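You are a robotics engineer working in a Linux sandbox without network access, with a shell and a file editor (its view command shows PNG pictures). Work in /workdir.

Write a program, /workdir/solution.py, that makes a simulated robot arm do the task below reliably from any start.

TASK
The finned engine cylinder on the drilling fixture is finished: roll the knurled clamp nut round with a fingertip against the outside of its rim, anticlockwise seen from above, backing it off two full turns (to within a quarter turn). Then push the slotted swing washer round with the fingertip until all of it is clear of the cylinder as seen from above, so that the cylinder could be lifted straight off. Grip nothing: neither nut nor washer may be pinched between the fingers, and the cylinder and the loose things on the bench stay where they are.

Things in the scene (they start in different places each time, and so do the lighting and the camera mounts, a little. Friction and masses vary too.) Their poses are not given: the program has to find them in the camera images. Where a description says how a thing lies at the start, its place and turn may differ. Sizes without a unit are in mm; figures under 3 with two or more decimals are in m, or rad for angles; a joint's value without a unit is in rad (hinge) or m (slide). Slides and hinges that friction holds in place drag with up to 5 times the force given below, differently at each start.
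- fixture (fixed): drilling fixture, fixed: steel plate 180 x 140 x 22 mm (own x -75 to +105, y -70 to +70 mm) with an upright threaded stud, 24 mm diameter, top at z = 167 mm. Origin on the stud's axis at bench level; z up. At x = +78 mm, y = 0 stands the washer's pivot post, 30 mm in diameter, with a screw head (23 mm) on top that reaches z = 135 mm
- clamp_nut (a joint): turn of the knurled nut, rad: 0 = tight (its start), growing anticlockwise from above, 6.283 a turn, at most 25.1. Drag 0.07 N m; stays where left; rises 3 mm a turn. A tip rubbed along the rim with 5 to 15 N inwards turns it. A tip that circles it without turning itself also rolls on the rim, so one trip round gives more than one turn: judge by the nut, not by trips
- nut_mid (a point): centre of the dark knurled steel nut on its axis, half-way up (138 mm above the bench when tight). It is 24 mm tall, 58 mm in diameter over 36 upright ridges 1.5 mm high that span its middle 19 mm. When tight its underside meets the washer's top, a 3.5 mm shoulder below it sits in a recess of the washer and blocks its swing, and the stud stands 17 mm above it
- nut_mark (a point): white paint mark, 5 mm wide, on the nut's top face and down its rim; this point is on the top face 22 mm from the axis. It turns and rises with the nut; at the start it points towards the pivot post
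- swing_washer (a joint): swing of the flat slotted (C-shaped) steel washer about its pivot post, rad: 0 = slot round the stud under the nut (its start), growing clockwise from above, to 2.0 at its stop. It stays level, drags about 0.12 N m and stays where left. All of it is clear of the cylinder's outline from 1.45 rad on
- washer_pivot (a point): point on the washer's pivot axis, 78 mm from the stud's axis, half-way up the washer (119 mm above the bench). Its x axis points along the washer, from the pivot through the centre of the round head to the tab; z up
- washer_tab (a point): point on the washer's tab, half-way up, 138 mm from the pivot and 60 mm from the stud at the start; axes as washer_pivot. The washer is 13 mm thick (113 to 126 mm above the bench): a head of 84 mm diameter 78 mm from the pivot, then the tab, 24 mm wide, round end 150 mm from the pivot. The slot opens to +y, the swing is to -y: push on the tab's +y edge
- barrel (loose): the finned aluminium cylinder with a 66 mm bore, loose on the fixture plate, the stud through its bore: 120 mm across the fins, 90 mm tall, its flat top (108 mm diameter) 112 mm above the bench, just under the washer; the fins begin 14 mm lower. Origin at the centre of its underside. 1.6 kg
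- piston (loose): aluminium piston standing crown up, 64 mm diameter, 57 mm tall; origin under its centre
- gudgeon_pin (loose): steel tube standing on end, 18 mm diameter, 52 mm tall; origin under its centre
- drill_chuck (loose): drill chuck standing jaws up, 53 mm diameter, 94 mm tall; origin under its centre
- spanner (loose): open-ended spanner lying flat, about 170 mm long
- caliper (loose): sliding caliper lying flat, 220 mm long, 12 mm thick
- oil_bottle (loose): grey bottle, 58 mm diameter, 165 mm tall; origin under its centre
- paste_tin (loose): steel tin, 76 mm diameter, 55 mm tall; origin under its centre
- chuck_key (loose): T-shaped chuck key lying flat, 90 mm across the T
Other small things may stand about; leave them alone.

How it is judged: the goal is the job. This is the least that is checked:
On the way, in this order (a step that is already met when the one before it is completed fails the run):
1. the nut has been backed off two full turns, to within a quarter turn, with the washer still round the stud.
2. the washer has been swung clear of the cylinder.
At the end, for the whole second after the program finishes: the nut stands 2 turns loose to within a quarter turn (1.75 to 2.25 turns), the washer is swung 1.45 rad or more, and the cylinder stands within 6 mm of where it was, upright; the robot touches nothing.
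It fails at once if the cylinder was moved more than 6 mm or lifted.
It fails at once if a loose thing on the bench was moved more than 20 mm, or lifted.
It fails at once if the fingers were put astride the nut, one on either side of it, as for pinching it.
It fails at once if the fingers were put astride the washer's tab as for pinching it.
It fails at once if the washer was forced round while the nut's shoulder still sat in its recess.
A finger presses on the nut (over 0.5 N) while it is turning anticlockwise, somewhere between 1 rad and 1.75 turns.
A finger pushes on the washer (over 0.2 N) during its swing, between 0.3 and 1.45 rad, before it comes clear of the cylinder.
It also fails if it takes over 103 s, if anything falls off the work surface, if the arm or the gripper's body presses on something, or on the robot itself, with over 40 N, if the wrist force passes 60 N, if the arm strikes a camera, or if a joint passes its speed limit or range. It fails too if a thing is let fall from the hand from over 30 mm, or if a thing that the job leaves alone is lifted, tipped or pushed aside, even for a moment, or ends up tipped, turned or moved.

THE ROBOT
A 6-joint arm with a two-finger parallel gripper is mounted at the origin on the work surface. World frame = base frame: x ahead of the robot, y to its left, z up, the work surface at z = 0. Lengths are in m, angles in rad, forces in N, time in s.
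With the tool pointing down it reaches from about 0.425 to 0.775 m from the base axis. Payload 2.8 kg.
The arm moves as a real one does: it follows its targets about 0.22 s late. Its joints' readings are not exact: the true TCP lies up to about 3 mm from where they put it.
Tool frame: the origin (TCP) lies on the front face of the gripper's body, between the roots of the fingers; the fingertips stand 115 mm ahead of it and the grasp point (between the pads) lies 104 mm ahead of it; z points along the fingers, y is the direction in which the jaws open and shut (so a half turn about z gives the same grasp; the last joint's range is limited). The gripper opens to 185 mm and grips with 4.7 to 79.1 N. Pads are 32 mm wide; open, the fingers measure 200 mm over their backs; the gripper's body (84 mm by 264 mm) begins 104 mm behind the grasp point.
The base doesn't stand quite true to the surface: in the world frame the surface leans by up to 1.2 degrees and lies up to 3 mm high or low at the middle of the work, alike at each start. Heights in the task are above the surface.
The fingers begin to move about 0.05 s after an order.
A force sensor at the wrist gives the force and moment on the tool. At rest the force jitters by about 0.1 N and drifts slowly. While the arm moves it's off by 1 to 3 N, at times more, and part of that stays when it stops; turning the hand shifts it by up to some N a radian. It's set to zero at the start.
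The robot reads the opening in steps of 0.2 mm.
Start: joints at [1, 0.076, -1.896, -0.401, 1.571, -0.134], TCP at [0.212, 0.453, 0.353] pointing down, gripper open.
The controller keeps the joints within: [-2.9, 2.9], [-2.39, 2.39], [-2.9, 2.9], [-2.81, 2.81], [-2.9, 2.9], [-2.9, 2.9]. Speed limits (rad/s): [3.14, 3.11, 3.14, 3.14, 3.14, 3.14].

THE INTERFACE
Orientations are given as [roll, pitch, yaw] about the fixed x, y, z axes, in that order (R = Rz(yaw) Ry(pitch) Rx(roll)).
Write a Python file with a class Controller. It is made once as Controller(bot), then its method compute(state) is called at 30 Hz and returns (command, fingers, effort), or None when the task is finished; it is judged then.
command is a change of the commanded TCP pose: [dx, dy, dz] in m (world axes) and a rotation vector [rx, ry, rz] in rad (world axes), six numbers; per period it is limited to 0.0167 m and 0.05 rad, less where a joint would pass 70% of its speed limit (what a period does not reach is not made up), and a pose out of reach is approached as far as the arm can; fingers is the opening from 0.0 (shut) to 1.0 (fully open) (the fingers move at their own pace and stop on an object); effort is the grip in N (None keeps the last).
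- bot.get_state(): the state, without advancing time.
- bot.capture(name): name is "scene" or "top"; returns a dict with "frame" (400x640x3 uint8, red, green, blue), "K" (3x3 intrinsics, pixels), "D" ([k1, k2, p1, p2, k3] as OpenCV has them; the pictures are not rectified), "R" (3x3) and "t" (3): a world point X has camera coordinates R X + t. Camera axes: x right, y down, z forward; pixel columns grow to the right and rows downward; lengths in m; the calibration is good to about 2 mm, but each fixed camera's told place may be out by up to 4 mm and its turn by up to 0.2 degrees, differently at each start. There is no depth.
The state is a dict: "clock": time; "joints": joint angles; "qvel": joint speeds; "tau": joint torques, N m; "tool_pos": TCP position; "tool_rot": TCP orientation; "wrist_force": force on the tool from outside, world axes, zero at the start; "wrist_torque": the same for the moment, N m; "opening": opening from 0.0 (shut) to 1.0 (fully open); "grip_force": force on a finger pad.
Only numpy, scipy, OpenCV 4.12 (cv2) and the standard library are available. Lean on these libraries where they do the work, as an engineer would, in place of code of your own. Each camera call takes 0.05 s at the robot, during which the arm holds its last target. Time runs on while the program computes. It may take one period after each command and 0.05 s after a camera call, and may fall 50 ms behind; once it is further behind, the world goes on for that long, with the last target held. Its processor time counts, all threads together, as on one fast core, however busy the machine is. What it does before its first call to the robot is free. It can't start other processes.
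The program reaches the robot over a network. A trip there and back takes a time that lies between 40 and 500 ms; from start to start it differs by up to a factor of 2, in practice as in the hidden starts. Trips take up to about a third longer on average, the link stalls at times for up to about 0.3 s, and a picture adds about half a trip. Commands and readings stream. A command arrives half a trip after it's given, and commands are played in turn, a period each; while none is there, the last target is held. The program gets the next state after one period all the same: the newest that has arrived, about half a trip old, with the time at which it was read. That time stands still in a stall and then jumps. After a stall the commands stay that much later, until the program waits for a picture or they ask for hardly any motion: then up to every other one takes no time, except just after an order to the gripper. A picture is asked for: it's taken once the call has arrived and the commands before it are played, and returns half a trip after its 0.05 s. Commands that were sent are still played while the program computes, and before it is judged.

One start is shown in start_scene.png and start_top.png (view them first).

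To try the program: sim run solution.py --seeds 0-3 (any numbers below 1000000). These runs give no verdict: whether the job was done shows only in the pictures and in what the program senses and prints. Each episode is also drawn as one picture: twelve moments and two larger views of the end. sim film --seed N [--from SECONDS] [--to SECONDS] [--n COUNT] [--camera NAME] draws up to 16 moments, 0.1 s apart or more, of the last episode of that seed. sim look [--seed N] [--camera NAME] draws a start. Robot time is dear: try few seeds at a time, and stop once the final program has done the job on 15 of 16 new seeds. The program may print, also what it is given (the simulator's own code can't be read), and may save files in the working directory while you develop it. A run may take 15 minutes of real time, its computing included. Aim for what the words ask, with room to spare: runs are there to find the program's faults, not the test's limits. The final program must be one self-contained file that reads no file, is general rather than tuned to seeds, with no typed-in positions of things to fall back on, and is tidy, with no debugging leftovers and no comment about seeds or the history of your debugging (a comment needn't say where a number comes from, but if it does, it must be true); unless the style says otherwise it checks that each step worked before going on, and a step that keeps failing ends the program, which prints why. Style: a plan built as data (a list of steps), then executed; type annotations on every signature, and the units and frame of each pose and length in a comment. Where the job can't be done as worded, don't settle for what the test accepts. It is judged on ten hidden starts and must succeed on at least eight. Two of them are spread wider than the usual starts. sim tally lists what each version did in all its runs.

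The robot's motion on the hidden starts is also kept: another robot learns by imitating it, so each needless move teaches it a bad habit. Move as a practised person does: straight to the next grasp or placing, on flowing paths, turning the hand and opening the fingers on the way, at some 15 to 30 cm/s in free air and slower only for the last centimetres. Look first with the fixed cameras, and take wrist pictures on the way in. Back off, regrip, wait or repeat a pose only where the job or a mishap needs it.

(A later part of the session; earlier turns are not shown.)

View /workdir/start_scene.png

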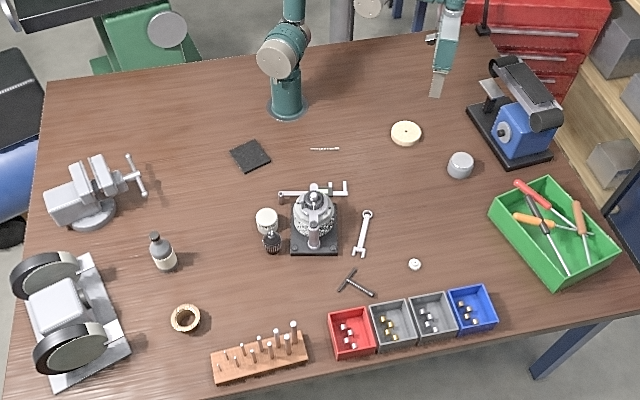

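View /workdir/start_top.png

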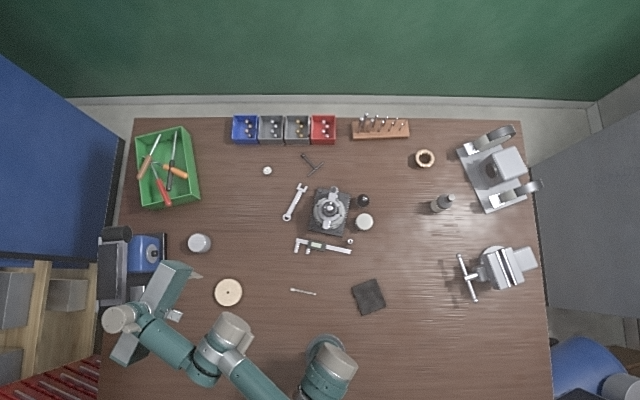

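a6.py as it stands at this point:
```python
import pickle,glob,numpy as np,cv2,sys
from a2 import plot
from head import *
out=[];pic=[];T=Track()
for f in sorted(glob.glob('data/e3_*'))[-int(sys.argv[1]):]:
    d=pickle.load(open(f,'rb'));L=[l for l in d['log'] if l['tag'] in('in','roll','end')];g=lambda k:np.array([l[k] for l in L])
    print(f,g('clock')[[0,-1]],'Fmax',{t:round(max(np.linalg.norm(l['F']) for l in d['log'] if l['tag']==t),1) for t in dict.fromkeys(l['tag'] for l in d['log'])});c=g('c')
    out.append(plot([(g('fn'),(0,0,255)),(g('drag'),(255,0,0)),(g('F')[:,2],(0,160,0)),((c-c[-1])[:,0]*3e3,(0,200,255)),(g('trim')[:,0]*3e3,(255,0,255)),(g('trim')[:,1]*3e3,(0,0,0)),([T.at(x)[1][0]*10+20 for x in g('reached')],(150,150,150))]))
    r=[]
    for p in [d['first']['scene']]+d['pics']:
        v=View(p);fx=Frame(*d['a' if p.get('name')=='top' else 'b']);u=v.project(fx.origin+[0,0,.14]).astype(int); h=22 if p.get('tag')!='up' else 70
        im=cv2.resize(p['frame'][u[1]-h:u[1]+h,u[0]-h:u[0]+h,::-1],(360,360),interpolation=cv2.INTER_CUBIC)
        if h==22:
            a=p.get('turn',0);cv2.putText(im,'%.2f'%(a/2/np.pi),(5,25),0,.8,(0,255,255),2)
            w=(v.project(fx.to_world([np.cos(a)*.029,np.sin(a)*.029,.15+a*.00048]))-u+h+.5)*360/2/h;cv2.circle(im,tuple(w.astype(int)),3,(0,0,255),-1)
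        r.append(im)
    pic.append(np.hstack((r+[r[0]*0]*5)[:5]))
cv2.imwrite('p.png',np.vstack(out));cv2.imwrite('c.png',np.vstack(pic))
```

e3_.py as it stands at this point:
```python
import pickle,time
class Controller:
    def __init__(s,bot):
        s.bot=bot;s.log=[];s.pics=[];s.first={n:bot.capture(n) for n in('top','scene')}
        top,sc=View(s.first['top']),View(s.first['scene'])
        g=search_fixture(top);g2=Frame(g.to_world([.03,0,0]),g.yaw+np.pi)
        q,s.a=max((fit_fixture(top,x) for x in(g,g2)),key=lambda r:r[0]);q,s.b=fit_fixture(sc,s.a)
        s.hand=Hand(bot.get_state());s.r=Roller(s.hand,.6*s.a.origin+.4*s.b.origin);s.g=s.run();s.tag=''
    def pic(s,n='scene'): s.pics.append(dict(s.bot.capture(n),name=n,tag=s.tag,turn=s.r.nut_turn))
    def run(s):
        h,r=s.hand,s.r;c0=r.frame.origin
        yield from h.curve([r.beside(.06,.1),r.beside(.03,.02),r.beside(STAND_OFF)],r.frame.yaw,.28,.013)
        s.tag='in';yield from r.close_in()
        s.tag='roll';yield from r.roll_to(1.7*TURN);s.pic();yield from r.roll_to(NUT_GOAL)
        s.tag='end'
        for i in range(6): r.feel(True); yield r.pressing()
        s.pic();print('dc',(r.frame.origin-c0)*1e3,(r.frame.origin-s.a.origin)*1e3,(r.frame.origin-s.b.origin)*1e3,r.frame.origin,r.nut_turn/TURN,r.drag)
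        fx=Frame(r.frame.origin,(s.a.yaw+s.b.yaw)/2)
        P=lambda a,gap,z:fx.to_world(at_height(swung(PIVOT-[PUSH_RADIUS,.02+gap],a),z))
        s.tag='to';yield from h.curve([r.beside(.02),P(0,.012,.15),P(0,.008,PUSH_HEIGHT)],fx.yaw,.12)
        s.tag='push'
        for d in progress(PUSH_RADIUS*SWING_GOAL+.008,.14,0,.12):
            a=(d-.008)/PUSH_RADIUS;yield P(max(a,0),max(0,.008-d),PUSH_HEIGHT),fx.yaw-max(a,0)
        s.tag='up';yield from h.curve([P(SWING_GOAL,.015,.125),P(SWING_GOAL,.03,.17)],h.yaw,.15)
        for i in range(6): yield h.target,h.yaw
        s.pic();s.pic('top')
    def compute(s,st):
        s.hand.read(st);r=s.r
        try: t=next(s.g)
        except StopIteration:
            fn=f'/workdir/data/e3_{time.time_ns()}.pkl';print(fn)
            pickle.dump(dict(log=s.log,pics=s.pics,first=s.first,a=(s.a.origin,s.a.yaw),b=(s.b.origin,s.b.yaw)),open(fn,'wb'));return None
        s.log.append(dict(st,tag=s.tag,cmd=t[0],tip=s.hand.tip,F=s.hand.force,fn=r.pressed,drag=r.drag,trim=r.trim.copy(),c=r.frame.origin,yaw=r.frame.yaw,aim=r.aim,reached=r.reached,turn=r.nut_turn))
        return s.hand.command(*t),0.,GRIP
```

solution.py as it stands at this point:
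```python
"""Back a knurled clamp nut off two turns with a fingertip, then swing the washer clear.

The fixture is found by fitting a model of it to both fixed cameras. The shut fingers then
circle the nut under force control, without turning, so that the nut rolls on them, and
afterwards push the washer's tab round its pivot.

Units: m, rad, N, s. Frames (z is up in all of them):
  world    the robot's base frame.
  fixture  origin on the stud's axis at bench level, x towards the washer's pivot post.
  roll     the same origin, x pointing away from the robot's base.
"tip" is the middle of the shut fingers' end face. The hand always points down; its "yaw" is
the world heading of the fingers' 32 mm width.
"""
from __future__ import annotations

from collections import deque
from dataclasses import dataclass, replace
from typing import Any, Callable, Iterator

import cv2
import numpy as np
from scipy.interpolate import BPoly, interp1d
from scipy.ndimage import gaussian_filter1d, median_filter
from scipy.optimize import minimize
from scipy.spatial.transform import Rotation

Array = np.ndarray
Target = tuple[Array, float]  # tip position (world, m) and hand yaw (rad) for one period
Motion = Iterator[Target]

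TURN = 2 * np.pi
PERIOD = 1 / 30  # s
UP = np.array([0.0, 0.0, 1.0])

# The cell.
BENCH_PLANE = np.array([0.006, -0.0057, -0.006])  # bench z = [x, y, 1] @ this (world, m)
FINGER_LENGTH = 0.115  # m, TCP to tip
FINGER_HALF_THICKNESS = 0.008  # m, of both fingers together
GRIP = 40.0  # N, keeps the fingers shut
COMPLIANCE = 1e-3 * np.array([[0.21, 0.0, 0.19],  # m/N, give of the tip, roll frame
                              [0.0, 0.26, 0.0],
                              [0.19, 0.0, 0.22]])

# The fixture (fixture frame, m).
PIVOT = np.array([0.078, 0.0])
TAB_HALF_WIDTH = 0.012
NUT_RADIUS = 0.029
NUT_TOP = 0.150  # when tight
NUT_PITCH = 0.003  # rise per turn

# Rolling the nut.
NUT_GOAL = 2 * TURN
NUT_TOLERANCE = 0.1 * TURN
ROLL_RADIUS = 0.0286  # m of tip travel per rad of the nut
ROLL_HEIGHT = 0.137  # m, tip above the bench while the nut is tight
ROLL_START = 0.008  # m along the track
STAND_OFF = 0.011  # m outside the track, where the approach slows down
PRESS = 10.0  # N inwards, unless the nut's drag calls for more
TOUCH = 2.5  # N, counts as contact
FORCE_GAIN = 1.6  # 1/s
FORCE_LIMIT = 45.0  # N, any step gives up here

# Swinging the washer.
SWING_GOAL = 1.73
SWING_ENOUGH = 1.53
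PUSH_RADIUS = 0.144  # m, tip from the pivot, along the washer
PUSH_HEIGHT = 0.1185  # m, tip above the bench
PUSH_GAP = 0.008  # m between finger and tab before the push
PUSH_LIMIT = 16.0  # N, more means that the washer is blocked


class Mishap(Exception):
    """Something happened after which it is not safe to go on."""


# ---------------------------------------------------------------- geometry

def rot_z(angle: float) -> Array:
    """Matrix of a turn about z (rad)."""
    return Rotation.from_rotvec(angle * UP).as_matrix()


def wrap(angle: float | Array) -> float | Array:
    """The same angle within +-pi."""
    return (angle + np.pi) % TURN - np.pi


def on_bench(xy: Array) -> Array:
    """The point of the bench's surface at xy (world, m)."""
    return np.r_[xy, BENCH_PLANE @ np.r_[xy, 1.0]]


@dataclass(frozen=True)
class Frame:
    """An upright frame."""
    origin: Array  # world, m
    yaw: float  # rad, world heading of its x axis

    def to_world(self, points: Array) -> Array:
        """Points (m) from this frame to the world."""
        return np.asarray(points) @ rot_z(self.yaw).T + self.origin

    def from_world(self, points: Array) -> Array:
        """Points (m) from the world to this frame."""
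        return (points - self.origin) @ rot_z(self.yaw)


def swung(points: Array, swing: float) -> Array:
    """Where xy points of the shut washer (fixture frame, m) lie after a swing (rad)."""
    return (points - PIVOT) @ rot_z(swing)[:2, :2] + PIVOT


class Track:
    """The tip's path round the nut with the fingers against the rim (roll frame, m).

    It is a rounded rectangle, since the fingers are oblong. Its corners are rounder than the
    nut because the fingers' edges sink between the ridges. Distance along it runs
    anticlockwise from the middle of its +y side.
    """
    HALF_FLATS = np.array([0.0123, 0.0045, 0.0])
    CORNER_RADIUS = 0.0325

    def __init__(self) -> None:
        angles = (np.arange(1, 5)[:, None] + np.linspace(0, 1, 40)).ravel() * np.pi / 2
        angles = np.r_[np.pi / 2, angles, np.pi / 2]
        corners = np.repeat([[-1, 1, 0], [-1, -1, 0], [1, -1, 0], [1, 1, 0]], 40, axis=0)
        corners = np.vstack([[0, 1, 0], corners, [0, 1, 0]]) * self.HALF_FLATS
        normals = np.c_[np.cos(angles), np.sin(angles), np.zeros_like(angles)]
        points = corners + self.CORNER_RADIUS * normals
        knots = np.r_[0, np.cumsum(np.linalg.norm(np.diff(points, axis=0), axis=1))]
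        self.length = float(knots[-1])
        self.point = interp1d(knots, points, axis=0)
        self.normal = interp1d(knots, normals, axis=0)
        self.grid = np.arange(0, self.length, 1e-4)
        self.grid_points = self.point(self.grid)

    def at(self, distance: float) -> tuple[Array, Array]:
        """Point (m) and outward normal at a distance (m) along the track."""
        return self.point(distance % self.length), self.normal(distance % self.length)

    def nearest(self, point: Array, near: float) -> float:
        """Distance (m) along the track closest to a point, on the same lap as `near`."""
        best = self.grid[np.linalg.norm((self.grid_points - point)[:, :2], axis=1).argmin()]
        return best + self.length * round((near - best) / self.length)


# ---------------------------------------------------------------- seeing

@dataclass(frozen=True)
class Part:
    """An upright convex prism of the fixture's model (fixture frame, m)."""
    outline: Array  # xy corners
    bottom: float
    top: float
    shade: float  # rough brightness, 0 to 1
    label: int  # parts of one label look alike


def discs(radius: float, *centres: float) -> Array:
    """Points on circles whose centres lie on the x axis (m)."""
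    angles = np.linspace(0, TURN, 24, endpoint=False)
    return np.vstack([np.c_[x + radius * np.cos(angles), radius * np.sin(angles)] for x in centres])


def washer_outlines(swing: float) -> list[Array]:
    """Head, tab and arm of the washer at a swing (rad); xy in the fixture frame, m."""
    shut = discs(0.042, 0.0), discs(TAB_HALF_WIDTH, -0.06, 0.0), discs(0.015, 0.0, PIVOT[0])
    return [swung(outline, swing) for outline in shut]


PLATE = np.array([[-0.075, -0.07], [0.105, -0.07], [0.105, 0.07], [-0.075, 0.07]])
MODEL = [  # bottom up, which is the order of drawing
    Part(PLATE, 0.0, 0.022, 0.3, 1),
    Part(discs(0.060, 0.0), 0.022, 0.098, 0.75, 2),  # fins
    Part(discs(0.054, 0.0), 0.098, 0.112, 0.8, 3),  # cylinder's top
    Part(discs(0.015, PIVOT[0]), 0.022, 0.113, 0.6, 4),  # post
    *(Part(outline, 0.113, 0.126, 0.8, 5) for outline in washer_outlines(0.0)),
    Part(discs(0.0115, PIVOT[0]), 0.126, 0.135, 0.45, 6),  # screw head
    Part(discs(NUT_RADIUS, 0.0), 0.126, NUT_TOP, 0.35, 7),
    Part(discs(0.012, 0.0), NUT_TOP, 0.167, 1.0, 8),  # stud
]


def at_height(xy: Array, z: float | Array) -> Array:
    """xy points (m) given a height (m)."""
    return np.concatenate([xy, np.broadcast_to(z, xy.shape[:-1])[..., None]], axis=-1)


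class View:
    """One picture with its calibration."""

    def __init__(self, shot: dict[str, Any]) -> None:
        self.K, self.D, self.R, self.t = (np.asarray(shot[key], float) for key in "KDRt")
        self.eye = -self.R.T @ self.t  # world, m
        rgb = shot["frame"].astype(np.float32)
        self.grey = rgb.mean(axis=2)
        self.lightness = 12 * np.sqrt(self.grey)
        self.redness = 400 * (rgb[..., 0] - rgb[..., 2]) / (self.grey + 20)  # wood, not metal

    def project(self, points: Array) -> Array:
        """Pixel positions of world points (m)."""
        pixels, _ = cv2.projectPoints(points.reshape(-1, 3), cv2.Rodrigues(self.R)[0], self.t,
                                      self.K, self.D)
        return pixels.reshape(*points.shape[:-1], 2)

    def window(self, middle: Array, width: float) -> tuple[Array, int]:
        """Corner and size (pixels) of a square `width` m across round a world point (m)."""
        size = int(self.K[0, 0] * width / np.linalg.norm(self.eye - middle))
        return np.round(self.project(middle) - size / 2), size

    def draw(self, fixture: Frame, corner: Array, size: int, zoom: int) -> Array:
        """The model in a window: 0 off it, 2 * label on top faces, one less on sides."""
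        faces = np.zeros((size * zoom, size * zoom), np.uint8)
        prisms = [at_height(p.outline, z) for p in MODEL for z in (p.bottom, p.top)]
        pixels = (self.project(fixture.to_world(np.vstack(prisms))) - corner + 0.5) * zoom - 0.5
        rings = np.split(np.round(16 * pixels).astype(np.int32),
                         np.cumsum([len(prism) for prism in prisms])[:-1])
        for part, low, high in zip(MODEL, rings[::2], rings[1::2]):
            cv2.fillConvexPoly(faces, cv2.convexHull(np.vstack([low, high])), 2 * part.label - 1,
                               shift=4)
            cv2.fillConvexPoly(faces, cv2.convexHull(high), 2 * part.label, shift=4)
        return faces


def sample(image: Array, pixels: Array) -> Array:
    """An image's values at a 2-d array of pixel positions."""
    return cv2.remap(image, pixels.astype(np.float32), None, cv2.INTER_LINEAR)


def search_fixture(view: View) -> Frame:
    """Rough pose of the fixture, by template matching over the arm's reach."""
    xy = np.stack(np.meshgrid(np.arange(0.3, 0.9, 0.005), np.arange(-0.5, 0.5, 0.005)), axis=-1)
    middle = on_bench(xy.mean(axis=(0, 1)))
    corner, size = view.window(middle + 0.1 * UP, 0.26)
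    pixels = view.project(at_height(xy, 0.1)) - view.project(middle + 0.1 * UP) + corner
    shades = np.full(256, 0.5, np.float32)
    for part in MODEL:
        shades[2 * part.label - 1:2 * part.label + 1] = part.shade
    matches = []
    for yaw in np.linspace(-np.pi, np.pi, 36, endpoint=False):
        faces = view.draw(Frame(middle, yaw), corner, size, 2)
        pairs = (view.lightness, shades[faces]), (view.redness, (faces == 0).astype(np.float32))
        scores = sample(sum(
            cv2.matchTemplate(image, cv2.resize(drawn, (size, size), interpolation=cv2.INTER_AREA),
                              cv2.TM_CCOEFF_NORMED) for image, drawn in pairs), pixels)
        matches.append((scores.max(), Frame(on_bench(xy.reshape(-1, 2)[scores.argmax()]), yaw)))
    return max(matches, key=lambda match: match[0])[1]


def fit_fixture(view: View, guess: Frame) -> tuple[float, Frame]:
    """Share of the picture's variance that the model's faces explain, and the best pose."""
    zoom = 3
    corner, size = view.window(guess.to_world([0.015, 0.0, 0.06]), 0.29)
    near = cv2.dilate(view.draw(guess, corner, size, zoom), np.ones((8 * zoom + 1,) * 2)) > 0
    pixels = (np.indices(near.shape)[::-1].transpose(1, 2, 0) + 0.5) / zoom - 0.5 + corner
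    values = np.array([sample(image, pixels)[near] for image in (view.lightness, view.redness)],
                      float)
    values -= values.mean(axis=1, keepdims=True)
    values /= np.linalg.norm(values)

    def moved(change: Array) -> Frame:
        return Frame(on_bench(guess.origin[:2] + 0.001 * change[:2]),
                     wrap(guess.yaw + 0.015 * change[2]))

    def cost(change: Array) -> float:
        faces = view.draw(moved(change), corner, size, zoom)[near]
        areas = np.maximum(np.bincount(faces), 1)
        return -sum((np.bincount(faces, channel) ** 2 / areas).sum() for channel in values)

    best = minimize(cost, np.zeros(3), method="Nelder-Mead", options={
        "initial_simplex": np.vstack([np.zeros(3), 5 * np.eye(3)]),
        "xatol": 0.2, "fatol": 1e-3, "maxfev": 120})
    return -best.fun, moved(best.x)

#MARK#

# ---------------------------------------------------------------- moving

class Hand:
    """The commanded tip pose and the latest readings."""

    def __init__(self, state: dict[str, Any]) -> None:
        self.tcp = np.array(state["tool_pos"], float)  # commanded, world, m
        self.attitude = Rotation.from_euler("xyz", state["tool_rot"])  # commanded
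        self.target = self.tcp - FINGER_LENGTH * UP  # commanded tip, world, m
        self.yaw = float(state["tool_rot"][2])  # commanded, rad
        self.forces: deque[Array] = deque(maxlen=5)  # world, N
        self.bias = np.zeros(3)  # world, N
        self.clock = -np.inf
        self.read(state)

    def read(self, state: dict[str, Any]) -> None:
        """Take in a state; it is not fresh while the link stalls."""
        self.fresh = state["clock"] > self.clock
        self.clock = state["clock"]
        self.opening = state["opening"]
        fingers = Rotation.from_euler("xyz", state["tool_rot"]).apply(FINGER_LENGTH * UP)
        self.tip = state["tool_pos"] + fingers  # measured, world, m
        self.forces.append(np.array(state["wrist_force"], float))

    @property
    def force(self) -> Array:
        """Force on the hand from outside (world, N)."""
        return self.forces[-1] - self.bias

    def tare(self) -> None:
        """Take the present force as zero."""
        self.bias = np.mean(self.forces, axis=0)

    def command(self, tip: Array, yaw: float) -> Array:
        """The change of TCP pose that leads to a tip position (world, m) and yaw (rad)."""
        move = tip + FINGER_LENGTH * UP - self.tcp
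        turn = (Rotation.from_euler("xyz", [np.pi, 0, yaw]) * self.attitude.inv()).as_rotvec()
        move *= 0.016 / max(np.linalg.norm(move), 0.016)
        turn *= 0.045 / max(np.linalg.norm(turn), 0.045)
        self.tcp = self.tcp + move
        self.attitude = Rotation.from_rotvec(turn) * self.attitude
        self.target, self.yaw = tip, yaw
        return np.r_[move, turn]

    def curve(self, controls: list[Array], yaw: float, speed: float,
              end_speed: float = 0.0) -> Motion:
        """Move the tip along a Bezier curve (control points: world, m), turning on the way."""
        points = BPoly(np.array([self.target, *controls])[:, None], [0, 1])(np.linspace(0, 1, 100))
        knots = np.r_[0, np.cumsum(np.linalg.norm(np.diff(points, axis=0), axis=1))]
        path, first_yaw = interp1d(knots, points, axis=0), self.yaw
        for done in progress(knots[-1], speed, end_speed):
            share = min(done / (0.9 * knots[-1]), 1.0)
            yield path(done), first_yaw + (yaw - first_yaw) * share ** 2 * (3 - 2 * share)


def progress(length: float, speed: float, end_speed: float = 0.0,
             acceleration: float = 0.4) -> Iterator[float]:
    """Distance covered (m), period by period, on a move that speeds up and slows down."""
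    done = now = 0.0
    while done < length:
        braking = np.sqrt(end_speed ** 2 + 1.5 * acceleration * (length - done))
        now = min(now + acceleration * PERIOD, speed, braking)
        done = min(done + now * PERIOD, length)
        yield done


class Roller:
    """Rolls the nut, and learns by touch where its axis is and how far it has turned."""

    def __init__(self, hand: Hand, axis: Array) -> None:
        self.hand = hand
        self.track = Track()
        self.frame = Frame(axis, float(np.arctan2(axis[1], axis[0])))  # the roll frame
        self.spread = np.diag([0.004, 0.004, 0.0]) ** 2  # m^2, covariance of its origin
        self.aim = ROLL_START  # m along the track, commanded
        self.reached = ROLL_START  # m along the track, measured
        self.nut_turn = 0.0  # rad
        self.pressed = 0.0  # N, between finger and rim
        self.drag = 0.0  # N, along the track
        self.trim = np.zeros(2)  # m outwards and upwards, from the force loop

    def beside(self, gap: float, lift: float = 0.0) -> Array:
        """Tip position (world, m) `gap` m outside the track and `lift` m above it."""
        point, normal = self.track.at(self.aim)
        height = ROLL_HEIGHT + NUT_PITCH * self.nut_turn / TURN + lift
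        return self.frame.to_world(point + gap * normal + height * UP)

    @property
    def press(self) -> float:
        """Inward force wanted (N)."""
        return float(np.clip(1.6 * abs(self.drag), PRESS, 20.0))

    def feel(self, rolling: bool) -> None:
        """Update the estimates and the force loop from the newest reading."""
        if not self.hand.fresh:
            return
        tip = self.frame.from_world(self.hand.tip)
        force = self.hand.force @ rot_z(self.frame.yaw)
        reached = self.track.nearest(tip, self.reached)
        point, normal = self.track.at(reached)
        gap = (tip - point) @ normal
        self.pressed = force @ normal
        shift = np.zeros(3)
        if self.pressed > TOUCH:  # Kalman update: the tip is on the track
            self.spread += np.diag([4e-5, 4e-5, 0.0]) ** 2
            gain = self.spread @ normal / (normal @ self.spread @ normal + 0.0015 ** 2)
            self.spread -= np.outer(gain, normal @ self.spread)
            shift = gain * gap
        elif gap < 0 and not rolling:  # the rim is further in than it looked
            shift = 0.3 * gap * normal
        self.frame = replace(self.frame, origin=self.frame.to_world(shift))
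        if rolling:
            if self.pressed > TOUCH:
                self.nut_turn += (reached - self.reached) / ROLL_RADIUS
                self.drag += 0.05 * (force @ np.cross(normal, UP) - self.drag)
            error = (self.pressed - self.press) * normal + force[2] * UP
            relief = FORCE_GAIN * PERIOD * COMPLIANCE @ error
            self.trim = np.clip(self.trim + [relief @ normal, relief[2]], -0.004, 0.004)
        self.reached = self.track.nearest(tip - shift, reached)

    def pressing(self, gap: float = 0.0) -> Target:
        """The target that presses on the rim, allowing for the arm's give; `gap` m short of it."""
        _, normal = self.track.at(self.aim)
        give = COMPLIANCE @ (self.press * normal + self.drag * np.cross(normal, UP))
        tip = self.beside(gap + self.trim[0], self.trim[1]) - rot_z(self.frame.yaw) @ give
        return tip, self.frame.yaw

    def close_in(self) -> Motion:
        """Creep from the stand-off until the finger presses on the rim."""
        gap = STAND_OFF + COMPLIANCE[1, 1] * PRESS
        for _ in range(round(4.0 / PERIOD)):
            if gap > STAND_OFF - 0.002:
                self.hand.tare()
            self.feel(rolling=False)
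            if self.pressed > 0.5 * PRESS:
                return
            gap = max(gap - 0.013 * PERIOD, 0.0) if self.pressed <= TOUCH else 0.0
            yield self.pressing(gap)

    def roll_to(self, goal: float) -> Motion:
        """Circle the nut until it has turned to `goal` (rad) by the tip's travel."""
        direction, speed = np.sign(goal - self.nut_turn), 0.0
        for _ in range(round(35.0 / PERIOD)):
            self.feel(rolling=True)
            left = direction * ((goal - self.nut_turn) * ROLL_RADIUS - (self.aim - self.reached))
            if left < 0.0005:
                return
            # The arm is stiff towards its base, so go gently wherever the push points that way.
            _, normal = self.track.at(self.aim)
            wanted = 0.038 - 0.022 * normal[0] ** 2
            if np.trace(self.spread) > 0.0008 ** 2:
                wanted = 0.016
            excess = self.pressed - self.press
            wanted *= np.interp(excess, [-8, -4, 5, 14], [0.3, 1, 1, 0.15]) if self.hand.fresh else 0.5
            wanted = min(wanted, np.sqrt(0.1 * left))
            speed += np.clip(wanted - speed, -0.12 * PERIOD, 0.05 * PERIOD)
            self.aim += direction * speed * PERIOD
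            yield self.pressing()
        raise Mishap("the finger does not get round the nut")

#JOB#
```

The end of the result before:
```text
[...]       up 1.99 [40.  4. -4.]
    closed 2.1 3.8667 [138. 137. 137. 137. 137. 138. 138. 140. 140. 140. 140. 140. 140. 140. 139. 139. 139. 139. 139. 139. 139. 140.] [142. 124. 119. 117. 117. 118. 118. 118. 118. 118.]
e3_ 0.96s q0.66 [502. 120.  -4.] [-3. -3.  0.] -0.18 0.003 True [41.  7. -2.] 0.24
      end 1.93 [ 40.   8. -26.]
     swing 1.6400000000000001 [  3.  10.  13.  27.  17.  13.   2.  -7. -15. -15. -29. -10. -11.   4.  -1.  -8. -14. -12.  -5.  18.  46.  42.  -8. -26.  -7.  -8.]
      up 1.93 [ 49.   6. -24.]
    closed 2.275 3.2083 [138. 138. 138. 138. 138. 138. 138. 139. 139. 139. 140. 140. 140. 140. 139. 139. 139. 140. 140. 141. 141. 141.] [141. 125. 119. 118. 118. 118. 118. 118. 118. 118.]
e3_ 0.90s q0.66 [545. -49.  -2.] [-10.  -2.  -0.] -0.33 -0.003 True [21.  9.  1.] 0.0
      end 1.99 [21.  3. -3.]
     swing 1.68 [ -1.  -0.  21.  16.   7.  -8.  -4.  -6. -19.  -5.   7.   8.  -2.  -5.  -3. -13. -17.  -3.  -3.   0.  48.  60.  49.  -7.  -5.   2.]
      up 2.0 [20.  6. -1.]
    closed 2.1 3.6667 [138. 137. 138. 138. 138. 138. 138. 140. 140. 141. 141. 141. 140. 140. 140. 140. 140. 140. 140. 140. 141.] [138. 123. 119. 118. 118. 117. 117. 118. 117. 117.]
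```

```bash
cd /workdir; cat > job.txt <<'E'

# ---------------------------------------------------------------- the job

@dataclass(frozen=True)
class Step:
    """One entry of the plan."""
    name: str
    act: Callable[[], Motion]
    check: Callable[[], str | None]  # what is wrong afterwards, if anything
    force_limit: float  # N on the hand, beyond which the program gives up
    tries: int = 1


class Controller:
    """Carries out the plan, one period at a time."""

    def __init__(self, bot: Any) -> None:
        self.bot = bot
        self.hand = Hand(bot.get_state())
        self.fixture: Frame  # world, the best estimate
        self.in_scene: Frame  # world, as the scene camera has it, its calibration error included
        self.roller: Roller
        self.sightings: tuple[float, Frame, Frame]
        self.swing = 0.0  # rad, the washer as last seen
        self.plan = [
            Step("find the fixture", self.look, self.check_found, 20.0, tries=3),
            Step("reach the nut", self.reach_nut, self.check_shut, 20.0),
            Step("touch its rim", self.touch_rim, self.check_touching, 45.0, tries=2),
            Step("roll it two turns", self.roll_nut, self.check_nut, 50.0, tries=3),
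            Step("reach behind the tab", self.reach_tab, self.check_on_course, 35.0),
            Step("swing the washer clear", self.swing_washer, self.check_washer, 20.0, tries=2),
        ]
        self.motion = self.execute()

    def compute(self, state: dict[str, Any]) -> tuple[Array, float, float] | None:
        """The next command, with the fingers shut throughout; None at the end."""
        self.hand.read(state)
        target = next(self.motion, None)
        return None if target is None else (self.hand.command(*target), 0.0, GRIP)

    def execute(self) -> Motion:
        """Run the steps in turn; if one fails for good, say why and draw back."""
        for step in self.plan:
            try:
                yield from self.attempt(step)
            except Mishap as mishap:
                print(f"Stopped, could not {step.name}: {mishap}.")
                yield from self.draw_back()
                return
        print(f"Done: nut at {self.roller.nut_turn / TURN:.2f} turns, "
              f"washer at {self.swing:.2f} rad.")

    def attempt(self, step: Step) -> Motion:
        """Run a step until its check passes or its tries are used up."""
        problem = None
        for _ in range(step.tries):
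            if problem:
                print(f"Trying again to {step.name}: {problem}.")
            for target in step.act():
                force = np.linalg.norm(self.hand.force)
                if force > step.force_limit:
                    raise Mishap(f"{force:.0f} N on the hand")
                yield target
            problem = step.check()
            if problem is None:
                return
        raise Mishap(problem)

    def draw_back(self) -> Motion:
        """Give way to whatever the finger presses on, and lift it."""
        force = self.hand.force
        if np.linalg.norm(force) > TOUCH:
            free = self.hand.tip + 0.008 * force / np.linalg.norm(force)
            yield from self.hand.curve([free, free, free + 0.05 * UP], self.hand.yaw, 0.15)

    def view(self, camera: str) -> View:
        """Take a picture."""
        return View(self.bot.capture(camera))

    def behind_tab(self, swing: float, gap: float, height: float = PUSH_HEIGHT) -> Array:
        """Tip position (world, m) `gap` m behind the tab at a swing (rad), `height` m up."""
        shut = PIVOT - [PUSH_RADIUS, TAB_HALF_WIDTH + FINGER_HALF_THICKNESS + gap]
        return self.fixture.to_world(at_height(swung(shut, swing), height))

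    # Actions.

    def look(self) -> Motion:
        """Fit the fixture in both cameras; the top one, looking straight down, counts more."""
        self.sightings = locate_fixture(self.view("top"), self.view("scene"))
        _, in_top, self.in_scene = self.sightings
        self.fixture = Frame(0.7 * in_top.origin + 0.3 * self.in_scene.origin,
                             in_top.yaw + wrap(self.in_scene.yaw - in_top.yaw) / 2)
        self.roller = Roller(self.hand, self.fixture.origin)
        yield self.hand.target, self.hand.yaw

    def reach_nut(self) -> Motion:
        """Sweep down to the nut's side, shutting the fingers and turning the hand on the way."""
        beside = self.roller.beside
        yield from self.hand.curve([beside(0.06, 0.10), beside(0.03, 0.02), beside(STAND_OFF)],
                                   self.roller.frame.yaw, 0.28, end_speed=CREEP)

    def touch_rim(self) -> Motion:
        """Feel for the rim."""
        yield from self.roller.close_in()

    def roll_nut(self) -> Motion:
        """Roll the nut the rest of the way, and take over the axis that was felt meanwhile."""
        yield from self.roller.roll_to(NUT_GOAL)
        self.fixture = replace(self.fixture, origin=self.roller.frame.origin)

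    def reach_tab(self) -> Motion:
        """Leave the nut outwards, and come down behind the tab."""
        yield from self.hand.curve(
            [self.roller.beside(0.02), self.behind_tab(0.0, 1.5 * PUSH_GAP, PASS_HEIGHT),
             self.behind_tab(0.0, PUSH_GAP)], self.fixture.yaw, 0.15)

    def swing_washer(self) -> Motion:
        """Push the tab round, the finger's flat side turning with it, and lift away."""
        start = self.behind_tab(self.swing, PUSH_GAP)
        if np.linalg.norm(self.hand.target - start) > PUSH_GAP:  # back for a second push
            above = self.behind_tab(self.swing, 2 * PUSH_GAP, 2 * PASS_HEIGHT - PUSH_HEIGHT)
            yield from self.hand.curve([above, above, start], self.fixture.yaw - self.swing, 0.15)
        length = PUSH_GAP + PUSH_RADIUS * (SWING_GOAL - self.swing)
        for done in progress(length, 0.15, acceleration=0.12):
            swing = self.swing + max(done - PUSH_GAP, 0.0) / PUSH_RADIUS
            yield self.behind_tab(swing, max(PUSH_GAP - done, 0.0)), self.fixture.yaw - swing
        yield from self.hand.curve([self.behind_tab(SWING_GOAL, 0.015, PUSH_HEIGHT + 0.006),
                                    self.behind_tab(SWING_GOAL, 0.03, PUSH_HEIGHT + 0.05)],
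                                   self.hand.yaw, 0.15)

    # Checks.

    def check_found(self) -> str | None:
        """The model fits both pictures, and the cameras agree."""
        quality, in_top, in_scene = self.sightings
        apart = np.linalg.norm(in_top.origin - in_scene.origin)
        if quality < 0.45:
            return f"its model explains only {quality:.0%} of what a camera sees"
        if apart > 0.028 or abs(wrap(in_top.yaw - in_scene.yaw)) > 0.1:
            return "the cameras disagree about its pose"
        return None

    def check_shut(self) -> str | None:
        """The fingers have shut, so that they cannot come astride anything."""
        return "the fingers have not shut" if self.hand.opening > 0.03 else self.check_on_course()

    def check_on_course(self) -> str | None:
        """The arm is no further from its target than its lag explains."""
        behind = np.linalg.norm(self.hand.tip - self.hand.target)
        return f"the arm is {behind:.2f} m from its target" if behind > 0.12 else None

    def check_touching(self) -> str | None:
        """The finger presses on the rim."""
        return None if self.roller.pressed > TOUCH else "it is not where it was seen"

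    def check_nut(self) -> str | None:
        """The mark shows two turns; the tip's travel tells which whole turn it is in."""
        seen = read_mark(self.view("scene"), self.in_scene, self.roller.turn_when_settled)
        if seen is None:
            print("The nut's mark cannot be made out; going by the fingertip's travel.")
        else:
            self.roller.nut_turn += seen - self.roller.turn_when_settled
        turn = self.roller.turn_when_settled
        return f"it is at {turn / TURN:.2f} turns" if abs(turn - NUT_GOAL) > NUT_TOLERANCE else None

    def check_washer(self) -> str | None:
        """The picture shows the washer well clear of the cylinder."""
        seen = read_swing(self.view("scene"), self.in_scene)
        if seen is None:
            raise Mishap("it cannot be seen out over the bench")
        self.swing = seen
        return f"it is at {seen:.2f} rad" if seen < SWING_ENOUGH else None
E
python3 - <<'E'
m=open('mark.txt').read()
m=m.replace("    DBG.append((line[best], rival, np.degrees(wrap(angles[best] - expected))))\n","")
m=m.replace('''    contrast = np.clip(band(0.004, 0.126) - band(-0.004, 0.113), -60, 60).mean(axis=1)
    DBG.append(contrast)
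    return float(swings[gaussian_filter1d(contrast, 2).argmax()])''','''    steps = np.clip(band(0.004, 0.126) - band(-0.004, 0.113), -60, 60)
    contrast = gaussian_filter1d(steps.mean(axis=1), 2)
    return float(swings[contrast.argmax()]) if contrast.max() > 32 else None''')
m=m.replace('''Frame) -> float:
    """The swing (rad) at which the washer's leading edge stands out most in the picture."""''','''Frame) -> float | None:
    """The swing (rad) at which the washer's leading edge stands out from the bench, if any."""''')
s=open('head.py').read().replace('#MARK#\n',m+'\n').replace('#JOB#\n',open('job.txt').read())
def rp(a,b):
    global s
    assert s.count(a)==1,a
    s=s.replace(a,b)
rp('gaussian_filter1d, median_filter','gaussian_filter1d, maximum_filter1d, median_filter')
rp('ROLL_HEIGHT = 0.137','ROLL_HEIGHT = 0.135')
rp('SWING_GOAL = 1.73\nSWING_ENOUGH = 1.53','SWING_GOAL = 1.77  # rad\nSWING_ENOUGH = 1.53  # rad')
rp('FORCE_LIMIT = 45.0  # N, any step gives up here\n','')
rp('PUSH_LIMIT = 16.0  # N, more means that the washer is blocked\n','PASS_HEIGHT = 0.150  # m above the bench, for crossing over the washer\n')
rp('PRESS = 10.0','CREEP = 0.015  # m/s, from there on\nPRESS = 10.5')
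rp('0.013 * PERIOD','CREEP * PERIOD')
rp('1.6 * abs(self.drag), PRESS, 20.0','2.0 * abs(self.drag), PRESS, 20.0')
rp('NUT_TOLERANCE = 0.1 * TURN','NUT_TOLERANCE = 0.12 * TURN')
rp('# The cell.\n','# The cell. Bench plane and compliance were measured by touch.\n')
rp('''    def feel(self''','''    @property
    def turn_when_settled(self) -> float:
        """The nut's turn (rad) once the arm has caught up with its target."""
        return self.nut_turn + (self.aim - self.reached) / ROLL_RADIUS

    def feel(self''')
rp('direction * ((goal - self.nut_turn) * ROLL_RADIUS - (self.aim - self.reached))','direction * (goal - self.turn_when_settled) * ROLL_RADIUS')
rp("np.sign(goal - self.nut_turn)","np.sign(goal - self.turn_when_settled)")
rp('''            # The arm is stiff towards its base, so go gently wherever the push points that way.
            _, normal = self.track.at(self.aim)
            wanted = 0.038 - 0.022 * normal[0] ** 2
            if np.trace(self.spread) > 0.0008 ** 2:
                wanted = 0.016
            excess = self.pressed - self.press
            wanted *= np.interp(excess, [-8, -4, 5, 14], [0.3, 1, 1, 0.15]) if self.hand.fresh else 0.5
            wanted = min(wanted, np.sqrt(0.1 * left))
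''','''            wanted = min(self.safe_speed(), np.sqrt(0.1 * left))
''')
rp('''    def roll_to(''','''    def safe_speed(self) -> float:
        """Speed along the track (m/s) at which the force loop keeps up.

        It is low while the axis is uncertain, where the push is along the arm's stiff x axis,
        when the force strays, and while the link stalls.
        """
        _, normal = self.track.at(self.aim)
        stiffness = 1.0 if np.trace(self.spread) > 0.0008 ** 2 else normal[0] ** 2
        share = np.interp(self.pressed - self.press, [-8, -4, 5, 14], [0.3, 1, 1, 0.15])
        return (0.038 - 0.022 * stiffness) * (share if self.hand.fresh else min(share, 0.5))

    def roll_to(''')
rp('''f"Done: nut at {self.roller.nut_turn / TURN''','''f"Done: nut at {self.roller.turn_when_settled / TURN''')
open('solution.py','w').write(s)
E
cat > dev_.py <<'E'

import pickle,time
_C=Controller
class Controller(_C):
    def __init__(s,bot):
        s.log=[];s.pics=[];s.first={};s.tag='';super().__init__(bot)
    def attempt(s,step):
        s.tag={'touch its rim':'in','roll it two turns':'roll','swing the washer clear':'up'}.get(step.name,step.name);yield from super().attempt(step)
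    def view(s,n):
        p=s.bot.capture(n)
        if s.tag.startswith('find'): s.first[n]=p
        else: s.pics.append(dict(p,name=n,tag=s.tag,turn=s.roller.turn_when_settled))
        return View(p)
    def compute(s,st):
        o=super().compute(st);r=s.roller
        if o is None:
            fn=f'/workdir/data/e3_{time.time_ns()}.pkl';print(fn,s.fixture);_,a,b=s.sightings
            pickle.dump(dict(log=s.log,pics=s.pics,first=s.first,a=(a.origin,a.yaw),b=(b.origin,b.yaw)),open(fn,'wb'));return None
        s.log.append(dict(st,tag=s.tag,cmd=s.hand.target,tip=s.hand.tip,F=s.hand.force,fn=r.pressed,drag=r.drag,trim=r.trim.copy(),c=r.frame.origin,yaw=r.frame.yaw,aim=r.aim,reached=r.reached,turn=r.nut_turn))
        return o
E
cat solution.py dev_.py > dev.py; sim run dev.py --seeds 6-9 | grep -v drawn;  python3 a6.py 4
```

View /workdir/p.png

View /workdir/c.png

```text
seed 6: ran (28.12 s, 0.33 s of it while the program computed)
  peaks (forces smoothed over 0.04 s; joint_speed as a share of its limit): {'wrist_N': 20.52, 'joint_speed': 0.38}
  printed:
    Done: nut at 1.93 turns, washer at 1.68 rad.
    /workdir/data/e3_1799224566138082697.pkl Frame(origin=array([ 0.61294753,  0.02401813, -0.00245264]), yaw=np.float64(-0.0978881249519361))
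seed 7: ran (28.83 s, 0.4 s of it while the program computed)
  peaks (forces smoothed over 0.04 s; joint_speed as a share of its limit): {'wrist_N': 23.06, 'joint_speed': 0.37}
  printed:
    Done: nut at 1.93 turns, washer at 1.68 rad.
    /workdir/data/e3_1799224564516545917.pkl Frame(origin=array([ 0.61453467,  0.10037402, -0.00287772]), yaw=np.float64(-0.22057053078016775))
seed 8: ran (28.86 s, 0.34 s of it while the program computed)
  peaks (forces smoothed over 0.04 s; joint_speed as a share of its limit): {'wrist_N': 24.17, 'joint_speed': 0.41}
  printed:
    Done: nut at 1.98 turns, washer at 1.72 rad.
    /workdir/data/e3_1799224565445278052.pkl Frame(origin=array([ 0.56979383,  0.0414511 , -0.00277907]), yaw=np.float64(0.23177561820303505))
seed 9: ran (29.25 s, 0.39 s of it while the program computed)
  peaks (forces smoothed over 0.04 s; joint_speed as a share of its limit): {'wrist_N': 17.95, 'joint_speed': 0.43}
  printed:
    Done: nut at 1.96 turns, washer at 1.68 rad.
    /workdir/data/e3_1799224566592318242.pkl Frame(origin=array([ 0.50499257, -0.14057799, -0.00214145]), yaw=np.float64(0.21937121887944344))
4 run
data/e3_1799224564516545917.pkl [ 3.4417 22.2417] Fmax {'find the fixture': np.float64(0.0), 'reach the nut': np.float64(2.4), 'in': np.float64(5.3), 'roll': np.float64(23.1), 'reach behind the tab': np.float64(12.3), 'up': np.float64(6.3)}
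data/e3_1799224565445278052.pkl [ 3.475  22.3083] Fmax {'find the fixture': np.float64(0.0), 'reach the nut': np.float64(2.9), 'in': np.float64(1.7), 'roll': np.float64(24.7), 'reach behind the tab': np.float64(11.0), 'up': np.float64(5.9)}
data/e3_1799224566138082697.pkl [ 3.55   21.5833] Fmax {'find the fixture': np.float64(0.0), 'reach the nut': np.float64(2.3), 'in': np.float64(4.6), 'roll': np.float64(20.4), 'reach behind the tab': np.float64(11.6), 'up': np.float64(8.6)}
data/e3_1799224566592318242.pkl [ 3.875  22.7417] Fmax {'find the fixture': np.float64(0.0), 'reach the nut': np.float64(2.2), 'in': np.float64(5.4), 'roll': np.float64(18.4), 'reach behind the tab': np.float64(13.6), 'up': np.float64(4.7)}
```

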